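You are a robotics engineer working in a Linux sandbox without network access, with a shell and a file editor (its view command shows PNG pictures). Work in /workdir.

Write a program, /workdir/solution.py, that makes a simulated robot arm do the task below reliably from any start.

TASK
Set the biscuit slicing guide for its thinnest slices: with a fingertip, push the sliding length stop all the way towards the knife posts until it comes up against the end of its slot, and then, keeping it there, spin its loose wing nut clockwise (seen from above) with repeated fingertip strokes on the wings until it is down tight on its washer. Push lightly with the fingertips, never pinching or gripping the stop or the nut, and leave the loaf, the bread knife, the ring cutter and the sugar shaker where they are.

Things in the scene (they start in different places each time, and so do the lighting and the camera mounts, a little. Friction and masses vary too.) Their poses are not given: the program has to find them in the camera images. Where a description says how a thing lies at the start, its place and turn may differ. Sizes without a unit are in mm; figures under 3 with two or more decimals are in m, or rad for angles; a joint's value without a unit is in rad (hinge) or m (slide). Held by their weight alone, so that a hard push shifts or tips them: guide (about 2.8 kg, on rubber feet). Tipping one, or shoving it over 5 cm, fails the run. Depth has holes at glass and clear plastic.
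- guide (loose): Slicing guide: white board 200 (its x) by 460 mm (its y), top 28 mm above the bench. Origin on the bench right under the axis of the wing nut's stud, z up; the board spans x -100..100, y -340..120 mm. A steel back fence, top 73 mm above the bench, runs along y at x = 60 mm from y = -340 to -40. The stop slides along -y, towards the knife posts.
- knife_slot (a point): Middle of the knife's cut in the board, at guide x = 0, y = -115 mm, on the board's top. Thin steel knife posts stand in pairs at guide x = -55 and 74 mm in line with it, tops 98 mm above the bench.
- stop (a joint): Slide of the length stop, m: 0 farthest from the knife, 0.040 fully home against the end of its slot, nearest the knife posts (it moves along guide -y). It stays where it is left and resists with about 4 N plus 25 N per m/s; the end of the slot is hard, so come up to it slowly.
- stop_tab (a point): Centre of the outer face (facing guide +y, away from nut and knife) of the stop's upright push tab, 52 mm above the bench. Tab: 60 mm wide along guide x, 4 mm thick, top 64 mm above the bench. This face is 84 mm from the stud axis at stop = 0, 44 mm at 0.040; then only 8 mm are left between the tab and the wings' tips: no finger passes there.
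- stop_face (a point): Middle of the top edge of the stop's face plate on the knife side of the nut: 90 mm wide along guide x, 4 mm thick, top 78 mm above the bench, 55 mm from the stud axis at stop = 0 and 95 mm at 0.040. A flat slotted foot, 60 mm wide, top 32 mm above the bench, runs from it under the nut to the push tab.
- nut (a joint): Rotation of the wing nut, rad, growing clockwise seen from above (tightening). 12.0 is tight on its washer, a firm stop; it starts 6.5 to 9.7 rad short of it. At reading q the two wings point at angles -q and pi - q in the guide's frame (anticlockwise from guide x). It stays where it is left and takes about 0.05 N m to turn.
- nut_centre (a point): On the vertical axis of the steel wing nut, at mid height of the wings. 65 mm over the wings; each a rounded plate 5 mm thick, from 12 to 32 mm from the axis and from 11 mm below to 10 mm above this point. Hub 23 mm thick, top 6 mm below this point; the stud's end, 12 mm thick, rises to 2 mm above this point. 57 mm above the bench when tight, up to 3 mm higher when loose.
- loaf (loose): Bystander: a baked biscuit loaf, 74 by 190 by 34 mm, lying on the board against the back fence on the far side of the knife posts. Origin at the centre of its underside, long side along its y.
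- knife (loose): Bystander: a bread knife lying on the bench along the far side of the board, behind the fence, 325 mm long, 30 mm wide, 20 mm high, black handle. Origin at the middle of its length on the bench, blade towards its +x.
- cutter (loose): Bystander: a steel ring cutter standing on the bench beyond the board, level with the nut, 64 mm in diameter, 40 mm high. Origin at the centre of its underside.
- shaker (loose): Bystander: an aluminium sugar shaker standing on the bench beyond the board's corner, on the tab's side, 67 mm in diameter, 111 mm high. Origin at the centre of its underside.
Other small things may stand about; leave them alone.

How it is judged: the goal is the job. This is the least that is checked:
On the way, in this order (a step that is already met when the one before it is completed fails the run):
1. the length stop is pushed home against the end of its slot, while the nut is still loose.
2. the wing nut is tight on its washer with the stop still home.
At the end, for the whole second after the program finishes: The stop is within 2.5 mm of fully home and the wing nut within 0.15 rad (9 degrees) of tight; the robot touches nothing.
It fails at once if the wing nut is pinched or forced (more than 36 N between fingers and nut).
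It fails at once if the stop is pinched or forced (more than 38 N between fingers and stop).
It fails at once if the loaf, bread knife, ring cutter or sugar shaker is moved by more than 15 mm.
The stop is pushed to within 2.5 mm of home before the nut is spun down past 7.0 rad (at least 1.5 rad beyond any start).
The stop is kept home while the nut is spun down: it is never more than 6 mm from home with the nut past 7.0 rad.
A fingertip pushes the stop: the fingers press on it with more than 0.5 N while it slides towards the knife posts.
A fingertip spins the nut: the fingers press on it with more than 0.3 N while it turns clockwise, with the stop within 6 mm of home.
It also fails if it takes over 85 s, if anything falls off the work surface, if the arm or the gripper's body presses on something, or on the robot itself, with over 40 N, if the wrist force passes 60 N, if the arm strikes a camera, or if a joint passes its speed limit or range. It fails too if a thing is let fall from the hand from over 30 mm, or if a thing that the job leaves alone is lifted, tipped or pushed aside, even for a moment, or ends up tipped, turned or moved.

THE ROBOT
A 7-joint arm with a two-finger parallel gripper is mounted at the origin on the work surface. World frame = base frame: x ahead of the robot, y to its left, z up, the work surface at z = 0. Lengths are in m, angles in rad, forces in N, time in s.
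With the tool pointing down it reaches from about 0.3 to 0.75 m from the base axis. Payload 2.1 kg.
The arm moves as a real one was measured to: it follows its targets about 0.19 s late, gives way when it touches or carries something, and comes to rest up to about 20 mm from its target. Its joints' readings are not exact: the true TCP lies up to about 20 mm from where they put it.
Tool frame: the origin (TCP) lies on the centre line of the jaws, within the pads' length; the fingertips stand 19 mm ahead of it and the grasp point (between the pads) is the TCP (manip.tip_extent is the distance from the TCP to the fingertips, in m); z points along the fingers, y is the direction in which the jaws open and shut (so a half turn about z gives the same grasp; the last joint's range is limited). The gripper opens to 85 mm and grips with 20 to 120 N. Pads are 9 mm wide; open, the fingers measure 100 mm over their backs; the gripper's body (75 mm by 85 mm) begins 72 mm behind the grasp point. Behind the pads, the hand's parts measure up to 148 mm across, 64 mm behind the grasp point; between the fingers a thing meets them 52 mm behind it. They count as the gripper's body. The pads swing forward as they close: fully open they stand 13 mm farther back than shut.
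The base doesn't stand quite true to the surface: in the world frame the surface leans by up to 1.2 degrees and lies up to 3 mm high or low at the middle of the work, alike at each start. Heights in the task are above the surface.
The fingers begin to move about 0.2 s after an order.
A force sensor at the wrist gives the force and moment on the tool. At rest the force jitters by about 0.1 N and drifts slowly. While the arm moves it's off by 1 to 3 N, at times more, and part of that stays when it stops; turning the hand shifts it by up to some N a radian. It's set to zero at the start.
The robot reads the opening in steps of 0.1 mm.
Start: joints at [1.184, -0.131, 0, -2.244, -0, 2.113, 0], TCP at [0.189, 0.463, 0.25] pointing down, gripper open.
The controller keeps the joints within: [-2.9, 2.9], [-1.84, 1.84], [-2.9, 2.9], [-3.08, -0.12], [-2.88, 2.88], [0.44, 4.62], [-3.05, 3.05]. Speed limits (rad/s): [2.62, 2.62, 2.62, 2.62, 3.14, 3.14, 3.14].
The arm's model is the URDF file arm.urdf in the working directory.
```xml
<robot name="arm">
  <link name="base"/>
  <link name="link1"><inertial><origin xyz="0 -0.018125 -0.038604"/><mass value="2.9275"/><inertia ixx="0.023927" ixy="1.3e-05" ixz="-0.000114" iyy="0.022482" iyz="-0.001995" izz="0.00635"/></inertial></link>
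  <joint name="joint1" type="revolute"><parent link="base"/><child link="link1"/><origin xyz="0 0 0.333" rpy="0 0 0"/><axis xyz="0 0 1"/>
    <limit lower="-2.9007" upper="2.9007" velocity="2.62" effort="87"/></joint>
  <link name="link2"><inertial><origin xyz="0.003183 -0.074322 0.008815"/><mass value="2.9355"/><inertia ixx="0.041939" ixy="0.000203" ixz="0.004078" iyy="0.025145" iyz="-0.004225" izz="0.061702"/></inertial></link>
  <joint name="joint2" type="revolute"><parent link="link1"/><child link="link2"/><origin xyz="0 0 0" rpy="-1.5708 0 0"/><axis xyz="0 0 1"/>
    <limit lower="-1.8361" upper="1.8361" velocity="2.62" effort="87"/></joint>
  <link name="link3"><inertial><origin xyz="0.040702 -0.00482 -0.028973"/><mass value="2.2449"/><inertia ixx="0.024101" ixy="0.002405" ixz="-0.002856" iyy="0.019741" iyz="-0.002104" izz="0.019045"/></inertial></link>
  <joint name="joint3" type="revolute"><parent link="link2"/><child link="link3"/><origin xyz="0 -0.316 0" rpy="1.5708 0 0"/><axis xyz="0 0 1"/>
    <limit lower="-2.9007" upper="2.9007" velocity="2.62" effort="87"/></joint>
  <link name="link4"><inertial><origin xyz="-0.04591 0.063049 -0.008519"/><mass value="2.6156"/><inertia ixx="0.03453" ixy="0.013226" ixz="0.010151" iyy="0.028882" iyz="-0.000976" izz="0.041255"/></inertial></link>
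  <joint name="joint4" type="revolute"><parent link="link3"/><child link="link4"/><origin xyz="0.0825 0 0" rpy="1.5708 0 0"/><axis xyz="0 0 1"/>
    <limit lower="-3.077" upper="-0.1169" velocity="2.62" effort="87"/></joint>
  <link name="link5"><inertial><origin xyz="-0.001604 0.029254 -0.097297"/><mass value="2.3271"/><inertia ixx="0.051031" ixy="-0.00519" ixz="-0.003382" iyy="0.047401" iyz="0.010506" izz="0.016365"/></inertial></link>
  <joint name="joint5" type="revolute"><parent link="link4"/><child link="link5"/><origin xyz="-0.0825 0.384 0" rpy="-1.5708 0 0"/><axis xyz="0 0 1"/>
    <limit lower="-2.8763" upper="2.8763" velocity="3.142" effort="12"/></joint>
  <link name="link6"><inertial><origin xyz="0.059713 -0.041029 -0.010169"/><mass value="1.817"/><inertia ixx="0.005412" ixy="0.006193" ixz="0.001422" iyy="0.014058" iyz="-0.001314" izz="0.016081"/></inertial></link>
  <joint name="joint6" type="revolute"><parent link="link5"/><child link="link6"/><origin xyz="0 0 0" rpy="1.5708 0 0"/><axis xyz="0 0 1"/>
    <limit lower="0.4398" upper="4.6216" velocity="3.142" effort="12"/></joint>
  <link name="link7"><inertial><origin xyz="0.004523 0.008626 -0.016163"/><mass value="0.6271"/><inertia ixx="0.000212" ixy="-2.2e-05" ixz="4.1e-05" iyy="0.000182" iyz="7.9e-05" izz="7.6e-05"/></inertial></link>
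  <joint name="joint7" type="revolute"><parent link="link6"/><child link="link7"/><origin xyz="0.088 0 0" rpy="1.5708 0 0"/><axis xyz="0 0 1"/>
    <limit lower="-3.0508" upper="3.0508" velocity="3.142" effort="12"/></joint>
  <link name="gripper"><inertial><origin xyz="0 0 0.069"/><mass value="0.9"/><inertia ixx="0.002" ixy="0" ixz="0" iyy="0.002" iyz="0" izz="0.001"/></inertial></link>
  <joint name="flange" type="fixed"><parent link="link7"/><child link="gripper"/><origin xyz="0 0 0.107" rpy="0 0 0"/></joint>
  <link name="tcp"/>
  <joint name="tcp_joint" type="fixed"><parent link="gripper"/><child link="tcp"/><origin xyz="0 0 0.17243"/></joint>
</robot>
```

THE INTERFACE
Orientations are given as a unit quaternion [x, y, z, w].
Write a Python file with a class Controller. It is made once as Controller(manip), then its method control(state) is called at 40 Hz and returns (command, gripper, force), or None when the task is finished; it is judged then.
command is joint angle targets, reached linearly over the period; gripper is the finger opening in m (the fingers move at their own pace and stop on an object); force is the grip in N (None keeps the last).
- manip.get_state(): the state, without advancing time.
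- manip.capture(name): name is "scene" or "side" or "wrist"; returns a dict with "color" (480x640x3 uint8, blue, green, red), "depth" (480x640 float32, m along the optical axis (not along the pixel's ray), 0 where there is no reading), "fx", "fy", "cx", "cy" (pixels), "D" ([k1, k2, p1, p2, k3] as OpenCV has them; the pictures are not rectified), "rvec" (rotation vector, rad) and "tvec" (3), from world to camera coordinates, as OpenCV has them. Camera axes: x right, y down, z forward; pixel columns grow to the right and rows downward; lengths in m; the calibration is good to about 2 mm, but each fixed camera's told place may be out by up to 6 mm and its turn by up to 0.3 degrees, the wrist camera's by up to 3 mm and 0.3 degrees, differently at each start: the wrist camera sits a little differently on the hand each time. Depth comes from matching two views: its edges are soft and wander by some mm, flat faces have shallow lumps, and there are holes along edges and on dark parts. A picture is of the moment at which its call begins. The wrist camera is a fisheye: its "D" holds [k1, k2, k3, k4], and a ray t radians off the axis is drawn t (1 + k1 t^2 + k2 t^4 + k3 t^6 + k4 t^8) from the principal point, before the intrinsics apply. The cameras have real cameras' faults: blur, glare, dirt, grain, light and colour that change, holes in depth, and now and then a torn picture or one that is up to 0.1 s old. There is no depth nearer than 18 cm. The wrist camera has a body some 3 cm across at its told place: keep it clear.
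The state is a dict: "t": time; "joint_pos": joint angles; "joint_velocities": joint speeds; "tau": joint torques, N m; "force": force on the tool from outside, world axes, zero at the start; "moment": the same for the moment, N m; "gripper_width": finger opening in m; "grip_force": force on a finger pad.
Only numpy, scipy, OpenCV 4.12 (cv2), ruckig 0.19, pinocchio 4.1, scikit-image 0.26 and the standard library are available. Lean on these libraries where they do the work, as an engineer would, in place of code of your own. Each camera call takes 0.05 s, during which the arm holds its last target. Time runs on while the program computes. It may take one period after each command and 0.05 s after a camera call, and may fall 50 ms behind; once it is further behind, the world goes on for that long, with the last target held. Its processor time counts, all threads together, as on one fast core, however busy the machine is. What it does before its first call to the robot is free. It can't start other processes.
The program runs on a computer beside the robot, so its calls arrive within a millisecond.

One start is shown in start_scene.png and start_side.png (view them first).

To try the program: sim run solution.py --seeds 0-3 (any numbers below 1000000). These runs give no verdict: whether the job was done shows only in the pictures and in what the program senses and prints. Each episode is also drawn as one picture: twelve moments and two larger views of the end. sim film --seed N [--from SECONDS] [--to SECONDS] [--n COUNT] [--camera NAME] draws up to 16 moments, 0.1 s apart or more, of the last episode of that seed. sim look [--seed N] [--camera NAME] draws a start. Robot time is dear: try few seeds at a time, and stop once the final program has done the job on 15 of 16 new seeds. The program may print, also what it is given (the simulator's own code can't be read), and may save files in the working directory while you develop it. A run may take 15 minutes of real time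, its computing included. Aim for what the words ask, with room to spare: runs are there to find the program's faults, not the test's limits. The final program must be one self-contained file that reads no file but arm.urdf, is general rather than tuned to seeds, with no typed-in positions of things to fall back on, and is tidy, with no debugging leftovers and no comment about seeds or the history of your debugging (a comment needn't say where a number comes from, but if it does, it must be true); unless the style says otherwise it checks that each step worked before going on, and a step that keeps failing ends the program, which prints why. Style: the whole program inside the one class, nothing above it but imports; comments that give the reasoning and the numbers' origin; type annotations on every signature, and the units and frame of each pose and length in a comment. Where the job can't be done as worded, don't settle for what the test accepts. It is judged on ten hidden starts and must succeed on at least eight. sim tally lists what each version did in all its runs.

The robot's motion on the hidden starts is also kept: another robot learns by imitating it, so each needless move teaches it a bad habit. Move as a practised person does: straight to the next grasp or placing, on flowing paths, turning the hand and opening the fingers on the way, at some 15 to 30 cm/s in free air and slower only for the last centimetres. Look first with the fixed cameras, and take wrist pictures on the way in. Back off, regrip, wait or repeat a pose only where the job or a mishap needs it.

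View /workdir/start_scene.png

View /workdir/start_side.png

```bash
cd /workdir; ls -la; sim --help; nproc; python -V
```

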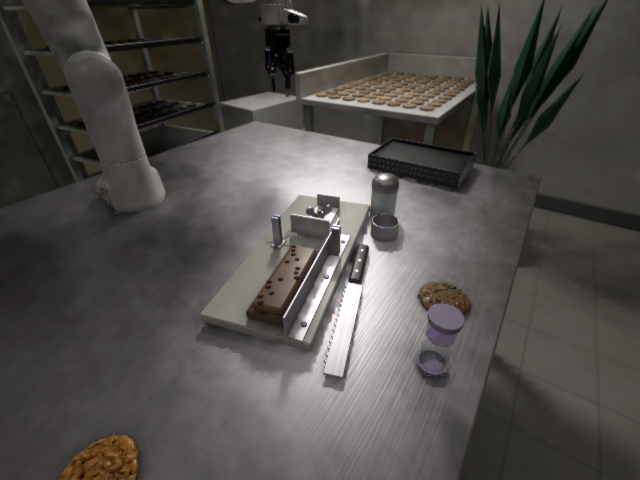

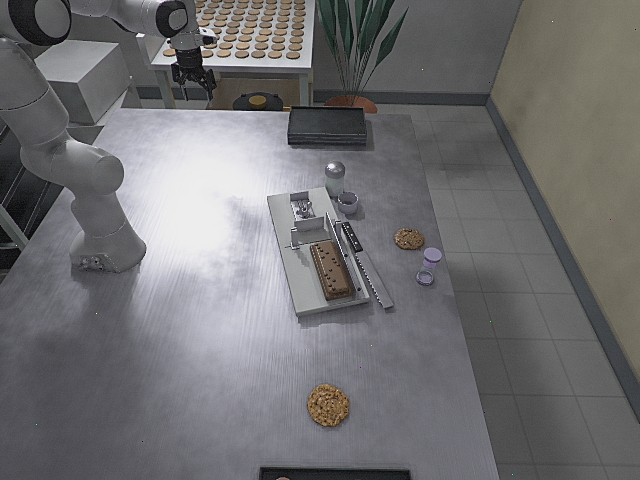

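```text
total 808
drwxr-xr-x  3 agent agent   4096 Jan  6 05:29 .
drwxr-xr-x 23 root  root    4096 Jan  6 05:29 ..
-rw-r--r--  1 agent agent   3549 Jan  1  1970 arm.urdf
drwxr-xr-x  2 agent agent   4096 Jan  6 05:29 pics
-rw-r--r--  1 agent agent 340226 Jan  1  1970 start_scene.png
-rw-r--r--  1 agent agent 464267 Jan  1  1970 start_side.png
usage: sim [-h] {run,look,film,tally} ...

positional arguments:
  {run,look,film,tally}

options:
  -h, --help            show this help message and exit
4
Python 3.13.15
```

```bash
cd /workdir; sim run --help; sim look --help; sim film --help; ls pics; sim tally
```

```text
usage: sim run [-h] [--seeds SEEDS] [--film] program

positional arguments:
  program

options:
  -h, --help     show this help message and exit
  --seeds SEEDS
  --film
usage: sim look [-h] [--seed SEED] [--camera CAMERA]

options:
  -h, --help       show this help message and exit
  --seed SEED
  --camera CAMERA
usage: sim film [-h] [--seed SEED] [--from START] [--to STOP] [--n N]
                [--camera CAMERA]

options:
  -h, --help       show this help message and exit
  --seed SEED
  --from START
  --to STOP
  --n N
  --camera CAMERA
no runs yet
```

```bash
cd /workdir; mkdir -p dev data; cat > dev/grab.py <<'E'
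import numpy as np, pickle, time, os
class Controller:
    def __init__(s, manip):
        s.m=manip
        print([a for a in dir(manip) if not a.startswith('_')], manip.tip_extent)
        d={n:manip.capture(n) for n in ("scene","side","wrist")}
        d['state']=manip.get_state()
        print(d['state'])
        for n in ("scene","side","wrist"):
            print(n,{k:v for k,v in d[n].items() if k not in('color','depth')})
        pickle.dump(d,open(f'data/start_{time.time():.2f}.pkl','wb'))
    def control(s,state): return None
E
sim run dev/grab.py --seeds 0-5; ls data pics
```

```text
seed 0: ran (1.45 s)
  peaks (forces smoothed over 0.04 s; joint_speed as a share of its limit): {'wrist_N': 0.04, 'joint_speed': 0.0}
  printed:
    ['PlanningError', 'capture', 'get_state', 'tip_extent'] 0.019
    {'t': 0.15, 'joint_pos': array([ 1.18399991e+00, -1.26236631e-01, -4.17066302e-07, -2.24327743e+00,
            3.79123044e-07,  2.11259044e+00, -1.34704790e-07]), 'joint_velocities': array([ 6.94664541e-04,  1.10010106e-03, -1.13680556e-03,  3.24056554e-04,
            1.70156219e-03,  1.08606258e-04,  4.61152174e-05]), 'tau': array([ -0.36656972, -27.13745336,  -0.54953327,  23.4078667 ,
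             0.64549747,   2.4560227 ,  -0.11092959]), 'force': array([ 0.00704492,  0.05801329, -0.03031243]), 'moment': array([ 0.00386822, -0.01252277, -0.00386087]), 'grip_force': 0.0, 'gripper_width': 0.085436}
    scene {'fx': 327.9555555555555, 'fy': 327.9555555555555, 'cx': 319.5, 'cy': 239.5, 'D': array([-0.0058,  0.0002,  0.    ,  0.    ,  0.    ]), 'rvec': array([ 2.0962696 ,  0.64185613, -0.34416097]), 'tvec': array([-0.50076119, -0.11442052,  0.94926148])}
    side {'fx': 412.50666666666666, 'fy': 412.50666666666666, 'cx': 319.5, 'cy': 239.5, 'D': array([-0.,  0.,  0.,  0.,  0.]), 'rvec': array([ 2.37637976, -0.01345513, -0.00306676]), 'tvec': array([-0.59915108,  0.07040104,  1.17944534])}
    wrist {'fx': 419.3, 'fy': 419.0, 'cx': 319.5, 'cy': 239.5, 'D': array([-0.012,  0.   ,  0.   ,  0.   ]), 'rvec': array([-0.59064126, -3.01142923, -0.38638662]), 'tvec': array([-0.00843705, -0.51546726,  0.2806315 ])}
seed 1: ran (1.45 s)
  peaks (forces smoothed over 0.04 s; joint_speed as a share of its limit): {'wrist_N': 0.04, 'joint_speed': 0.0}
  printed:
    ['PlanningError', 'capture', 'get_state', 'tip_extent'] 0.019
    {'t': 0.15, 'joint_pos': array([ 1.18400062e+00, -1.26236915e-01, -1.02196123e-06, -2.24327424e+00,
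            4.11476214e-08,  2.11259038e+00, -9.23602514e-07]), 'joint_velocities': array([-0.00103736,  0.00064352, -0.00130914, -0.00183565, -0.00090656,
           -0.00091224,  0.00032413]), 'tau': array([ -0.42101971, -27.13614183,  -0.52828928,  23.43193597,
             0.66578488,   2.4736046 ,  -0.07973126]), 'force': array([0.03197273, 0.01985519, 0.02467878]), 'moment': array([-0.00194869, -0.00606297, -0.01035373]), 'grip_force': 0.0, 'gripper_width': 0.085436}
    scene {'fx': 327.9555555555555, 'fy': 327.9555555555555, 'cx': 319.5, 'cy': 239.5, 'D': array([-0.0058,  0.0002,  0.    ,  0.    ,  0.    ]), 'rvec': array([ 2.03577489,  0.60387467, -0.34170622]), 'tvec': array([-0.51172315, -0.09092003,  0.94059672])}
    side {'fx': 412.50666666666666, 'fy': 412.50666666666666, 'cx': 319.5, 'cy': 239.5, 'D': array([-0.,  0.,  0.,  0.,  0.]), 'rvec': array([ 2.38730573, -0.05593345, -0.02142246]), 'tvec': array([-0.59425479,  0.09864712,  1.18166162])}
    wrist {'fx': 419.3, 'fy': 419.0, 'cx': 319.5, 'cy': 239.5, 'D': array([-0.012,  0.   ,  0.   ,  0.   ]), 'rvec': array([-0.59064126, -3.01142923, -0.38638662]), 'tvec': array([-0.00843952, -0.51546669,  0.28062829])}
seed 2: ran (1.45 s)
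  peaks (forces smoothed over 0.04 s; joint_speed as a share of its limit): {'wrist_N': 0.04, 'joint_speed': 0.0}
  printed:
    ['PlanningError', 'capture', 'get_state', 'tip_extent'] 0.019
    {'t': 0.15, 'joint_pos': array([ 1.18400193e+00, -1.26236234e-01,  6.03499823e-07, -2.24327745e+00,
           -1.74629070e-06,  2.11258787e+00, -3.53997834e-07]), 'joint_velocities': array([ 0.00103505, -0.00034824,  0.00090663, -0.00082975, -0.00061668,
            0.00104618,  0.00171091]), 'tau': array([ -0.36958013, -27.17586815,  -0.54880122,  23.40332312,
             0.71731759,   2.44925225,  -0.0722507 ]), 'force': array([-0.05230186,  0.00058298,  0.02196086]), 'moment': array([ 0.01017617, -0.00675353, -0.01450706]), 'grip_force': 0.0, 'gripper_width': 0.085436}
    scene {'fx': 327.9555555555555, 'fy': 327.9555555555555, 'cx': 319.5, 'cy': 239.5, 'D': array([-0.0058,  0.0002,  0.    ,  0.    ,  0.    ]), 'rvec': array([ 2.09598092,  0.64827975, -0.37746639]), 'tvec': array([-0.49611695, -0.12322474,  0.95941317])}
    side {'fx': 412.50666666666666, 'fy': 412.50666666666666, 'cx': 319.5, 'cy': 239.5, 'D': array([-0.,  0.,  0.,  0.,  0.]), 'rvec': array([ 2.41355124, -0.03020835,  0.01002393]), 'tvec': array([-0.61149485,  0.0691102 ,  1.18779646])}
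    wrist {'fx': 419.3, 'fy': 419.0, 'cx': 319.5, 'cy': 239.5, 'D': array([-0.012,  0.   ,  0.   ,  0.   ]), 'rvec': array([-0.59064126, -3.01142923, -0.38638662]), 'tvec': array([-0.0084422 , -0.51546079,  0.28062587])}
seed 3: ran (1.45 s)
  peaks (forces smoothed over 0.04 s; joint_speed as a share of its limit): {'wrist_N': 0.04, 'joint_speed': 0.0}
  printed:
    ['PlanningError', 'capture', 'get_state', 'tip_extent'] 0.019
    {'t': 0.15, 'joint_pos': array([ 1.18399950e+00, -1.26235678e-01,  2.12665951e-07, -2.24327618e+00,
            1.72647329e-06,  2.11259034e+00, -1.20985894e-06]), 'joint_velocities': array([ 0.00069177,  0.00107913,  0.00017641, -0.00033643,  0.00022517,
            0.00068562, -0.00111139]), 'tau': array([ -0.32171022, -27.1189029 ,  -0.49064733,  23.4150855 ,
             0.70006351,   2.42269729,  -0.10061421]), 'force': array([-0.00132008, -0.04455561, -0.03234283]), 'moment': array([-0.00898159, -0.01932113,  0.01132209]), 'grip_force': 0.0, 'gripper_width': 0.085436}
    scene {'fx': 327.9555555555555, 'fy': 327.9555555555555, 'cx': 319.5, 'cy': 239.5, 'D': array([-0.0058,  0.0002,  0.    ,  0.    ,  0.    ]), 'rvec': array([ 2.08639303,  0.64787076, -0.35886003]), 'tvec': array([-0.49881726, -0.1273927 ,  0.96402434])}
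    side {'fx': 412.50666666666666, 'fy': 412.50666666666666, 'cx': 319.5, 'cy': 239.5, 'D': array([-0.,  0.,  0.,  0.,  0.]), 'rvec': array([ 2.3895562 , -0.02392256,  0.00336371]), 'tvec': array([-0.5870354 ,  0.07610152,  1.16032359])}
    wrist {'fx': 419.3, 'fy': 419.0, 'cx': 319.5, 'cy': 239.5, 'D': array([-0.012,  0.   ,  0.   ,  0.   ]), 'rvec': array([-0.59064126, -3.01142923, -0.38638662]), 'tvec': array([-0.00843852, -0.51546574,  0.28062984])}
seed 4: ran (1.45 s)
  peaks (forces smoothed over 0.04 s; joint_speed as a share of its limit): {'wrist_N': 0.04, 'joint_speed': 0.0}
  printed:
    ['PlanningError', 'capture', 'get_state', 'tip_extent'] 0.019
    {'t': 0.15, 'joint_pos': array([ 1.18400116e+00, -1.26236169e-01, -1.59340266e-06, -2.24327630e+00,
            5.15279373e-07,  2.11258912e+00,  1.23429717e-06]), 'joint_velocities': array([-0.00113915,  0.00093168, -0.00072878, -0.00083668, -0.00012999,
           -0.0019496 ,  0.00051393]), 'tau': array([ -0.38734318, -27.10152945,  -0.56925178,  23.37131886,
             0.6688636 ,   2.44243694,  -0.06555566]), 'force': array([ 0.07876591, -0.06640461,  0.131688  ]), 'moment': array([-0.01284389,  0.00601939, -0.00652977]), 'grip_force': 0.0, 'gripper_width': 0.085436}
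    scene {'fx': 327.9555555555555, 'fy': 327.9555555555555, 'cx': 319.5, 'cy': 239.5, 'D': array([-0.0058,  0.0002,  0.    ,  0.    ,  0.    ]), 'rvec': array([ 2.05042329,  0.65767343, -0.38615032]), 'tvec': array([-0.4898513 , -0.08682612,  0.9599474 ])}
    side {'fx': 412.50666666666666, 'fy': 412.50666666666666, 'cx': 319.5, 'cy': 239.5, 'D': array([-0.,  0.,  0.,  0.,  0.]), 'rvec': array([ 2.38306453,  0.04280951, -0.03201361]), 'tvec': array([-0.57129171,  0.05304717,  1.23172183])}
    wrist {'fx': 419.3, 'fy': 419.0, 'cx': 319.5, 'cy': 239.5, 'D': array([-0.012,  0.   ,  0.   ,  0.   ]), 'rvec': array([-0.59064126, -3.01142923, -0.38638662]), 'tvec': array([-0.00843971, -0.51546821,  0.28062773])}
seed 5: ran (1.45 s)
  peaks (forces smoothed over 0.04 s; joint_speed as a share of its limit): {'wrist_N': 0.04, 'joint_speed': 0.0}
  printed:
    ['PlanningError', 'capture', 'get_state', 'tip_extent'] 0.019
    {'t': 0.15, 'joint_pos': array([ 1.18400066e+00, -1.26237036e-01,  8.87493697e-09, -2.24327572e+00,
           -5.57025704e-07,  2.11259006e+00,  2.40536137e-07]), 'joint_velocities': array([ 1.09642734e-03,  2.15702647e-03, -1.61439697e-03, -9.34364350e-04,
           -5.68899058e-06, -1.31136064e-03, -7.83493860e-04]), 'tau': array([ -0.34339454, -27.14262002,  -0.56932298,  23.40043362,
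             0.66267224,   2.46178469,  -0.0339473 ]), 'force': array([-0.06459115, -0.12670151,  0.07100272]), 'moment': array([ 0.01340563, -0.00953717,  0.00351173]), 'grip_force': 0.0, 'gripper_width': 0.085436}
    scene {'fx': 327.9555555555555, 'fy': 327.9555555555555, 'cx': 319.5, 'cy': 239.5, 'D': array([-0.0058,  0.0002,  0.    ,  0.    ,  0.    ]), 'rvec': array([ 2.0655038 ,  0.62080997, -0.3256038 ]), 'tvec': array([-0.52150664, -0.10428928,  0.94396089])}
    side {'fx': 412.50666666666666, 'fy': 412.50666666666666, 'cx': 319.5, 'cy': 239.5, 'D': array([-0.,  0.,  0.,  0.,  0.]), 'rvec': array([ 2.37678795, -0.06310603, -0.0146401 ]), 'tvec': array([-0.58493162,  0.11376638,  1.18301735])}
    wrist {'fx': 419.3, 'fy': 419.0, 'cx': 319.5, 'cy': 239.5, 'D': array([-0.012,  0.   ,  0.   ,  0.   ]), 'rvec': array([-0.59064126, -3.01142923, -0.38638662]), 'tvec': array([-0.0084406 , -0.5154611 ,  0.28062797])}
6 run
data:
start_1799213406.39.pkl
start_1799213406.44.pkl
start_1799213406.53.pkl
start_1799213411.05.pkl
start_1799213411.12.pkl

pics:
```

```bash
cd /workdir; ls data; cat > dev/common.py <<'E'
import numpy as np, cv2, pickle, glob, pinocchio as pin
model=pin.buildModelFromUrdf('/workdir/arm.urdf'); data=model.createData(); fid=model.getFrameId('tcp')
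def fk(q):
    pin.framesForwardKinematics(model,data,np.array(q)); return data.oMf[fid].homogeneous.copy()
def camT(c):
    T=np.eye(4); R=cv2.Rodrigues(np.array(c['rvec']))[0]; T[:3,:3]=R.T; T[:3,3]=-R.T@c['tvec']; return T
def K(c): return np.array([[c['fx'],0,c['cx']],[0,c['fy'],c['cy']],[0,0,1.]])
def cloud(c):
    u,v=np.meshgrid(np.arange(640.),np.arange(480.)); p=np.stack([u,v],-1).reshape(-1,1,2)
    n=(cv2.fisheye.undistortPoints(p,K(c),c['D']) if len(c['D'])==4 else cv2.undistortPoints(p,K(c),c['D'])).reshape(480,640,2)
    P=np.dstack([n,np.ones((480,640))])*c['depth'][...,None]; T=camT(c)
    P=P@T[:3,:3].T+T[:3,3]; P[c['depth']==0]=np.nan; return P
E
cat > dev/v1.py <<'E'
from common import *
np.set_printoptions(precision=4,suppress=True)
rows=[]
for f in sorted(glob.glob('../data/start*')):
    d=pickle.load(open(f,'rb'))
    print(camT(d['scene'])[:3,3],camT(d['side'])[:3,3])
    r=[]
    for n in('scene','side'):
        P=cloud(d[n]); z=np.nan_to_num(P[...,2],nan=-1)
        im=cv2.applyColorMap(np.clip((z+.02)/.12*255,0,255).astype(np.uint8),cv2.COLORMAP_TURBO); im[z==-1]=0
        r+=[d[n]['color'][120:400,170:470],im[120:400,170:470]]
    rows.append(np.hstack(r))
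cv2.imwrite('../pics/a.png',np.vstack(rows))
print(np.linalg.inv(fk(d['state']['joint_pos']))@camT(d['wrist'])); print(fk(d['state']['joint_pos']))
w=d['wrist'];cv2.imwrite('../pics/b.png',np.hstack([w['color'],cv2.applyColorMap(np.clip(w['depth']/.6*255,0,255).astype(np.uint8),cv2.COLORMAP_TURBO)]))
E
cd dev; python v1.py
```

View /workdir/pics/a.png

View /workdir/pics/b.png

```text
start_1799213406.39.pkl
start_1799213406.44.pkl
start_1799213406.53.pkl
start_1799213411.05.pkl
start_1799213411.12.pkl
[ 0.9113 -0.4126  0.4256] [ 0.5941 -0.7535  0.9321]
[ 0.8945 -0.44    0.4015] [ 0.5976 -0.7573  0.9103]
[ 0.9105 -0.428   0.4268] [ 0.5774 -0.7476  0.8969]
[ 0.8983 -0.4309  0.4258] [ 0.5807 -0.7606  0.9159]
[ 0.9081 -0.4029  0.4267] [ 0.6134 -0.7845  0.9245]
[[ 0.0005  0.9665  0.2567 -0.0725]
 [-1.      0.0006 -0.0003 -0.0081]
 [-0.0004 -0.2567  0.9665 -0.1533]
 [ 0.      0.      0.      1.    ]]
[[ 0.3772  0.9261 -0.0017  0.1885]
 [ 0.9261 -0.3772 -0.0041  0.4629]
 [-0.0045 -0.     -1.      0.2481]
 [ 0.      0.      0.      1.    ]]
```

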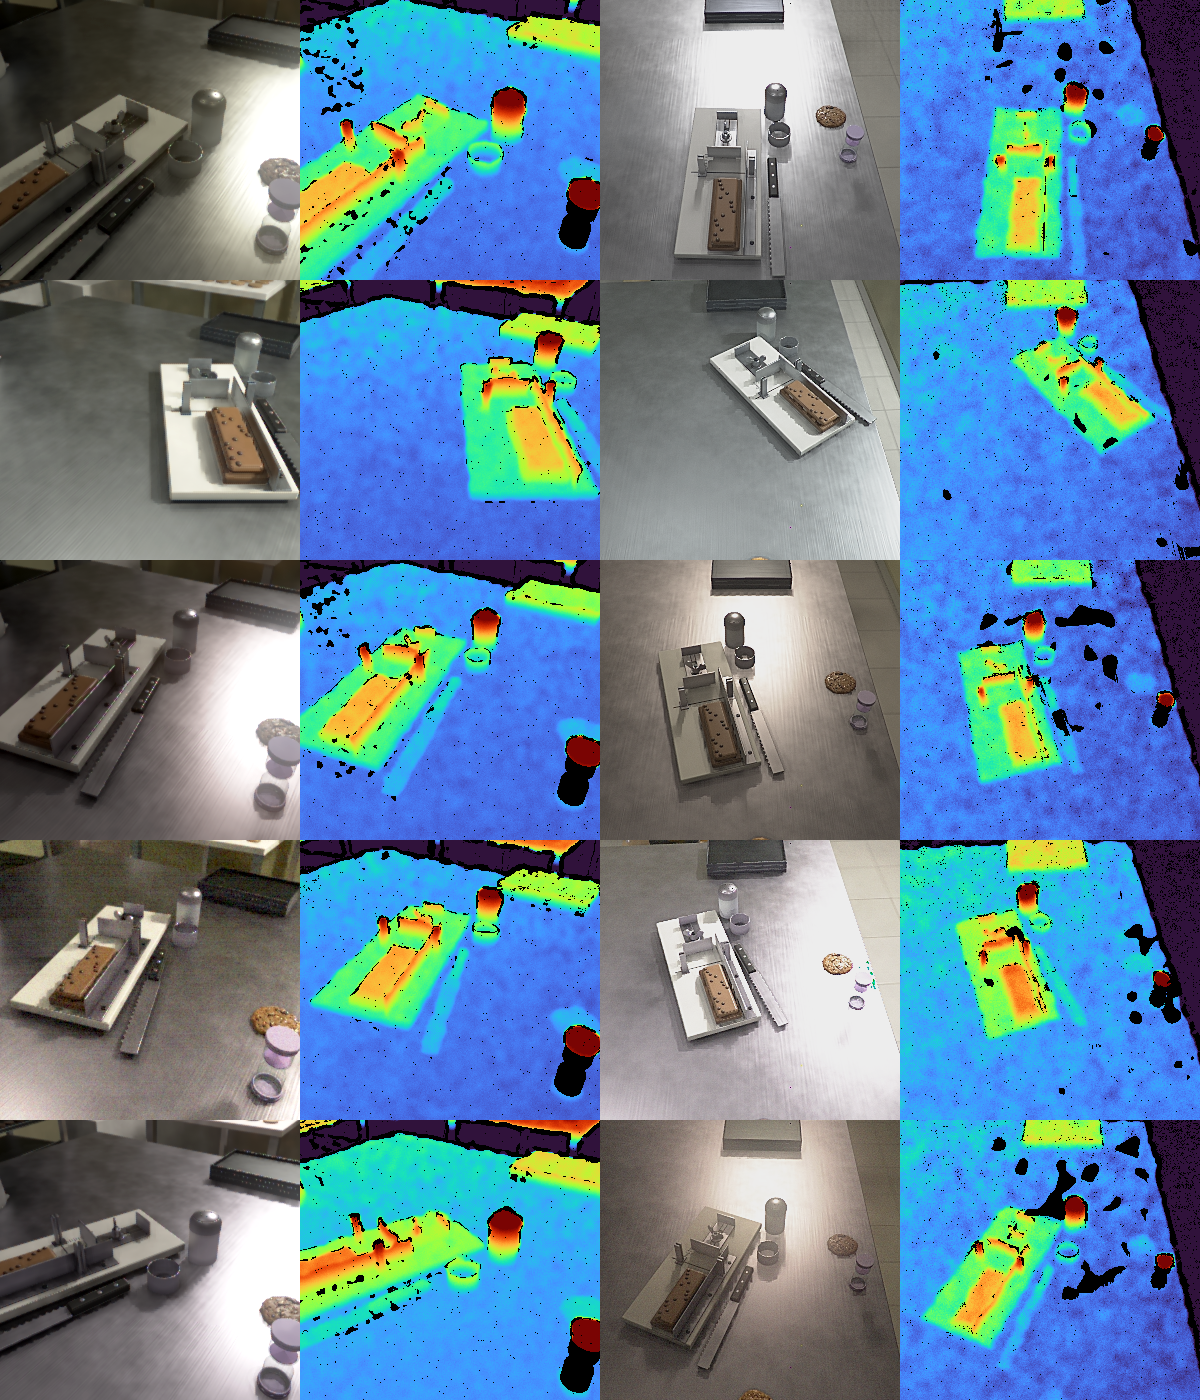

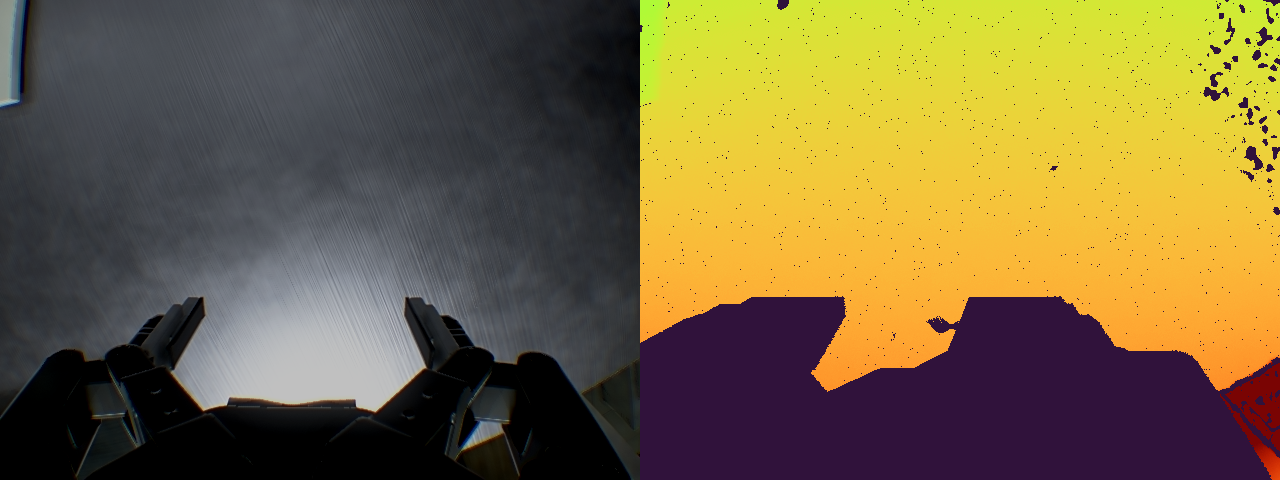

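```bash
cd /workdir/dev; cat > coarse.py <<'E'
from common import *
import time
def cloud2(c,step):
    v,u=np.mgrid[0:480:step,0:640:step]; d=c['depth'][v,u]; ok=d>0
    p=np.stack([u[ok],v[ok]],-1).astype(float).reshape(-1,1,2)
    n=(cv2.fisheye.undistortPoints(p,K(c),c['D']) if len(c['D'])==4 else cv2.undistortPoints(p,K(c),c['D'])).reshape(-1,2)
    T=camT(c); return (np.c_[n,np.ones(len(n))]*d[ok][:,None])@T[:3,:3].T+T[:3,3]
def coarse(cams):
    cell=.005; x0,y0=.1,-.6; nx,ny=180,240
    cnt=np.zeros((3,ny,nx),np.float32); planes=[]
    for c in cams:
        P=cloud2(c,2); P=P[(P[:,0]>x0)&(P[:,0]<x0+nx*cell)&(P[:,1]>y0)&(P[:,1]<y0+ny*cell)&(abs(P[:,2]-.03)<.08)]
        A=np.c_[P[:,:2],np.ones(len(P))]; pl=np.array([0,0,np.median(P[:,2])])
        for tol in(.02,.01,.006,.005):
            k=abs(P[::5,2]-A[::5]@pl)<tol; pl=np.linalg.lstsq(A[::5][k],P[::5][k,2],rcond=None)[0]
        h=P[:,2]-A@pl; planes.append(pl)
        cl=np.digitize(h,[.014,.045]); i=((P[:,0]-x0)/cell).astype(int); j=((P[:,1]-y0)/cell).astype(int)
        np.add.at(cnt,(cl,j,i),1)
    cnt=np.stack([cv2.GaussianBlur(c,(0,0),.7) for c in cnt]); fr=cnt/(cnt.sum(0)+.05)
    R=58; gy,gx=np.mgrid[-R:R+1,-R:R+1]*cell; best=(-1e9,)
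    raised=(fr[1]+fr[2]-fr[0]); high=fr[2]-fr[1]
    def sc(yaw):
        c,s=np.cos(yaw),np.sin(yaw); X=c*gx+s*gy; Y=-s*gx+c*gy-.11
        d=np.maximum(abs(X)-.1,abs(Y+.11)-.23)
        t1=np.clip(-d/cell*2,-1,1)*(d<.025)
        loaf=(X>-.014)&(X<.06)&(Y>-.31)&(Y<-.125)
        t2=loaf*1.-((d<0)&((X<-.065)|(Y>0)))*.5
        S=cv2.matchTemplate(raised,t1.astype(np.float32),cv2.TM_CCORR)+.5*cv2.matchTemplate(high,t2.astype(np.float32),cv2.TM_CCORR)
        _,m,_,l=cv2.minMaxLoc(S)
        return m,x0+(l[0]+R+.5)*cell-.11*s,y0+(l[1]+R+.5)*cell+.11*c,yaw
    al=[sc(a) for a in np.radians(np.arange(-180,180,8))]; best=max(al)
    best=max(sc(best[3]+a) for a in np.radians(np.arange(-5,6,1)))
    return best,planes,fr
if __name__=='__main__':
  np.set_printoptions(precision=4,suppress=True); ims=[]
  for f in sorted(glob.glob('../data/start*')):
    d=pickle.load(open(f,'rb')); t=time.process_time(); b,pl,fr=coarse([d['scene'],d['side']]); print(np.array(b),pl,time.process_time()-t)
    _,x,y,a=b; c=d['side']; im=c['color'].copy()
    G=np.array([[-.1,-.34],[.1,-.34],[.1,.12],[-.1,.12],[0,0]])@np.array([[np.cos(a),np.sin(a)],[-np.sin(a),np.cos(a)]])+[x,y]
    G=np.c_[G,np.c_[G,np.ones(5)]@pl[1]+[.028]*5]; u=cv2.projectPoints(G,c['rvec'],c['tvec'],K(c),c['D'])[0].reshape(-1,2)
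    cv2.polylines(im,[np.round(u[:4]).astype(np.int32)],True,(0,0,255)); ims.append(im[120:400,190:470])
  cv2.imwrite('../pics/a.png',np.hstack(ims))
E
python coarse.py
```

View /workdir/pics/a.png

```text
[4489.9072    0.5363   -0.0126   -0.0349] [array([-0.0109,  0.0125,  0.0066]), array([-0.0069,  0.0085,  0.0016])] 0.295944232
[4229.8599    0.621     0.2187    0.5934] [array([-0.0108,  0.0103,  0.0047]), array([-0.0142,  0.0063,  0.0087])] 0.28031543700000006
[4377.0425    0.4259    0.0992    0.2443] [array([-0.0105,  0.0054,  0.0046]), array([-0.011 ,  0.002 ,  0.0035])] 0.27735891600000007
[4378.6963    0.4153    0.1827    0.2967] [array([-0.0141,  0.0052,  0.0073]), array([-0.0101,  0.0099,  0.0123])] 0.28229263700000007
[4357.6074    0.4619    0.0652   -0.3665] [array([-0.0144,  0.0085,  0.0157]), array([-0.0136,  0.0095,  0.0068])] 0.28053165700000005
```

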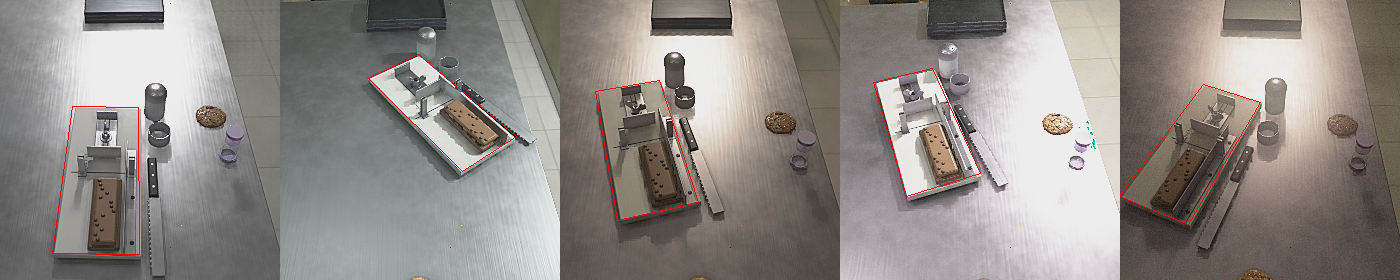

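```bash
cd /workdir; (cat dev/common.py; sed -n '2,/^if __name__/p' dev/coarse.py | head -n -1; cat <<'E'
def ik(q,p,R):
    q=q.copy()
    for _ in range(6):
        T=fk(q); e=np.r_[p-T[:3,3],pin.log3(R@T[:3,:3].T)]
        J=pin.computeFrameJacobian(model,data,q,fid,pin.LOCAL_WORLD_ALIGNED); Jp=np.linalg.pinv(J)
        n=np.zeros(7); n[2]=-.05*q[2]
        q+=Jp@e+n-Jp@(J@n)
    return q
class Controller:
    def __init__(s,m): s.m=m; s.g=s.run(); s.log=[]; s.pics=[]
    def control(s,st):
        s.st=st; r=next(s.g,None)
        if r is None:
            pickle.dump((s.b,s.log,s.pics,s.cams),open(f'data/ex_{s.b[1]:.3f}_{s.b[2]:.3f}.pkl','wb')); return None
        s.log.append((st,r.copy())); return r,0.,20.
    def snap(s):
        st=s.m.get_state(); c=s.m.capture('wrist'); c['st']=st; s.pics.append(c)
    def go(s,p,yaw,T):
        p0,y0=s.p,s.yaw; n=int(T*40)
        for i in range(1,n+1):
            u=i/n; u=u**3*(10-15*u+6*u*u); yield s.at(p0+(p-p0)*u,y0+(yaw-y0)*u)
    def at(s,p,yaw):
        s.p,s.yaw=p,yaw; c,n=np.cos(yaw),np.sin(yaw)
        s.q=ik(s.q,p,np.array([[c,n,0],[n,-c,0],[0,0,-1]])); return s.q
    def wait(s,T):
        for i in range(int(T*40)): yield s.q
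    def run(s):
        s.cams=[s.m.capture(n) for n in('scene','side')]; s.b,_,_=coarse(s.cams); _,x,y,a=s.b; print(s.b)
        s.q=np.array(s.st['joint_pos']); T=fk(s.q); s.p=T[:3,3]; s.yaw=np.arctan2(T[1,0],T[0,0])
        G=lambda gx,gy,z:np.array([x+np.cos(a)*gx-np.sin(a)*gy,y+np.sin(a)*gx+np.cos(a)*gy,z]); Y=a+np.pi/2
        for g,T in(((0,.10,.22),2.5),((0,.10,.16),.8),((0,.11,.115),.8),((0,.045,.125),.8),((0,-.02,.125),.8)):
            yield from s.go(G(*g),Y,T); yield from s.wait(.7); s.snap()
        yield from s.go(G(.022,0,.125),Y,.8); yield from s.wait(.5)
        for i in range(200):
            th=-2*np.pi*i/100; yield s.at(G(.022*np.cos(th),.022*np.sin(th),.125),Y)
        yield from s.wait(.7); s.snap()
E
) > dev/explore.py; sim run dev/explore.py --seeds 0-2; ls data pics
```

```text
seed 0: ran (18.04 s, 0.14 s of it while the program computed)
  peaks (forces smoothed over 0.04 s; joint_speed as a share of its limit): {'wrist_N': 1.0, 'joint_speed': 0.29}
  printed:
    (4533.3623046875, np.float64(0.567241030738338), np.float64(0.052990000340686114), np.float64(-0.41887902047863906))
seed 1: ran (18.05 s, 0.15 s of it while the program computed)
  peaks (forces smoothed over 0.04 s; joint_speed as a share of its limit): {'wrist_N': 1.08, 'joint_speed': 0.41}
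  printed:
    (4237.8447265625, np.float64(0.6209887806182178), np.float64(0.21869413298105467), np.float64(0.593411945678072))
seed 2: ran (18.05 s, 0.15 s of it while the program computed)
  peaks (forces smoothed over 0.04 s; joint_speed as a share of its limit): {'wrist_N': 1.06, 'joint_speed': 0.35}
  printed:
    (4503.8896484375, np.float64(0.536338944637275), np.float64(-0.012567009027899409), np.float64(-0.03490658503988659))
seed 0 drawn, picture: /workdir/pics/film_9_0.png
seed 1 drawn, picture: /workdir/pics/film_9_1.png
seed 2 drawn, picture: /workdir/pics/film_9_2.png
3 run
data:
ex_0.536_-0.013.pkl
ex_0.567_0.053.pkl
ex_0.621_0.219.pkl
start_1799213406.39.pkl
start_1799213406.44.pkl
start_1799213406.53.pkl
start_1799213411.05.pkl
start_1799213411.12.pkl

pics:
a.png
b.png
film_9_0.png
film_9_1.png
film_9_2.png
```

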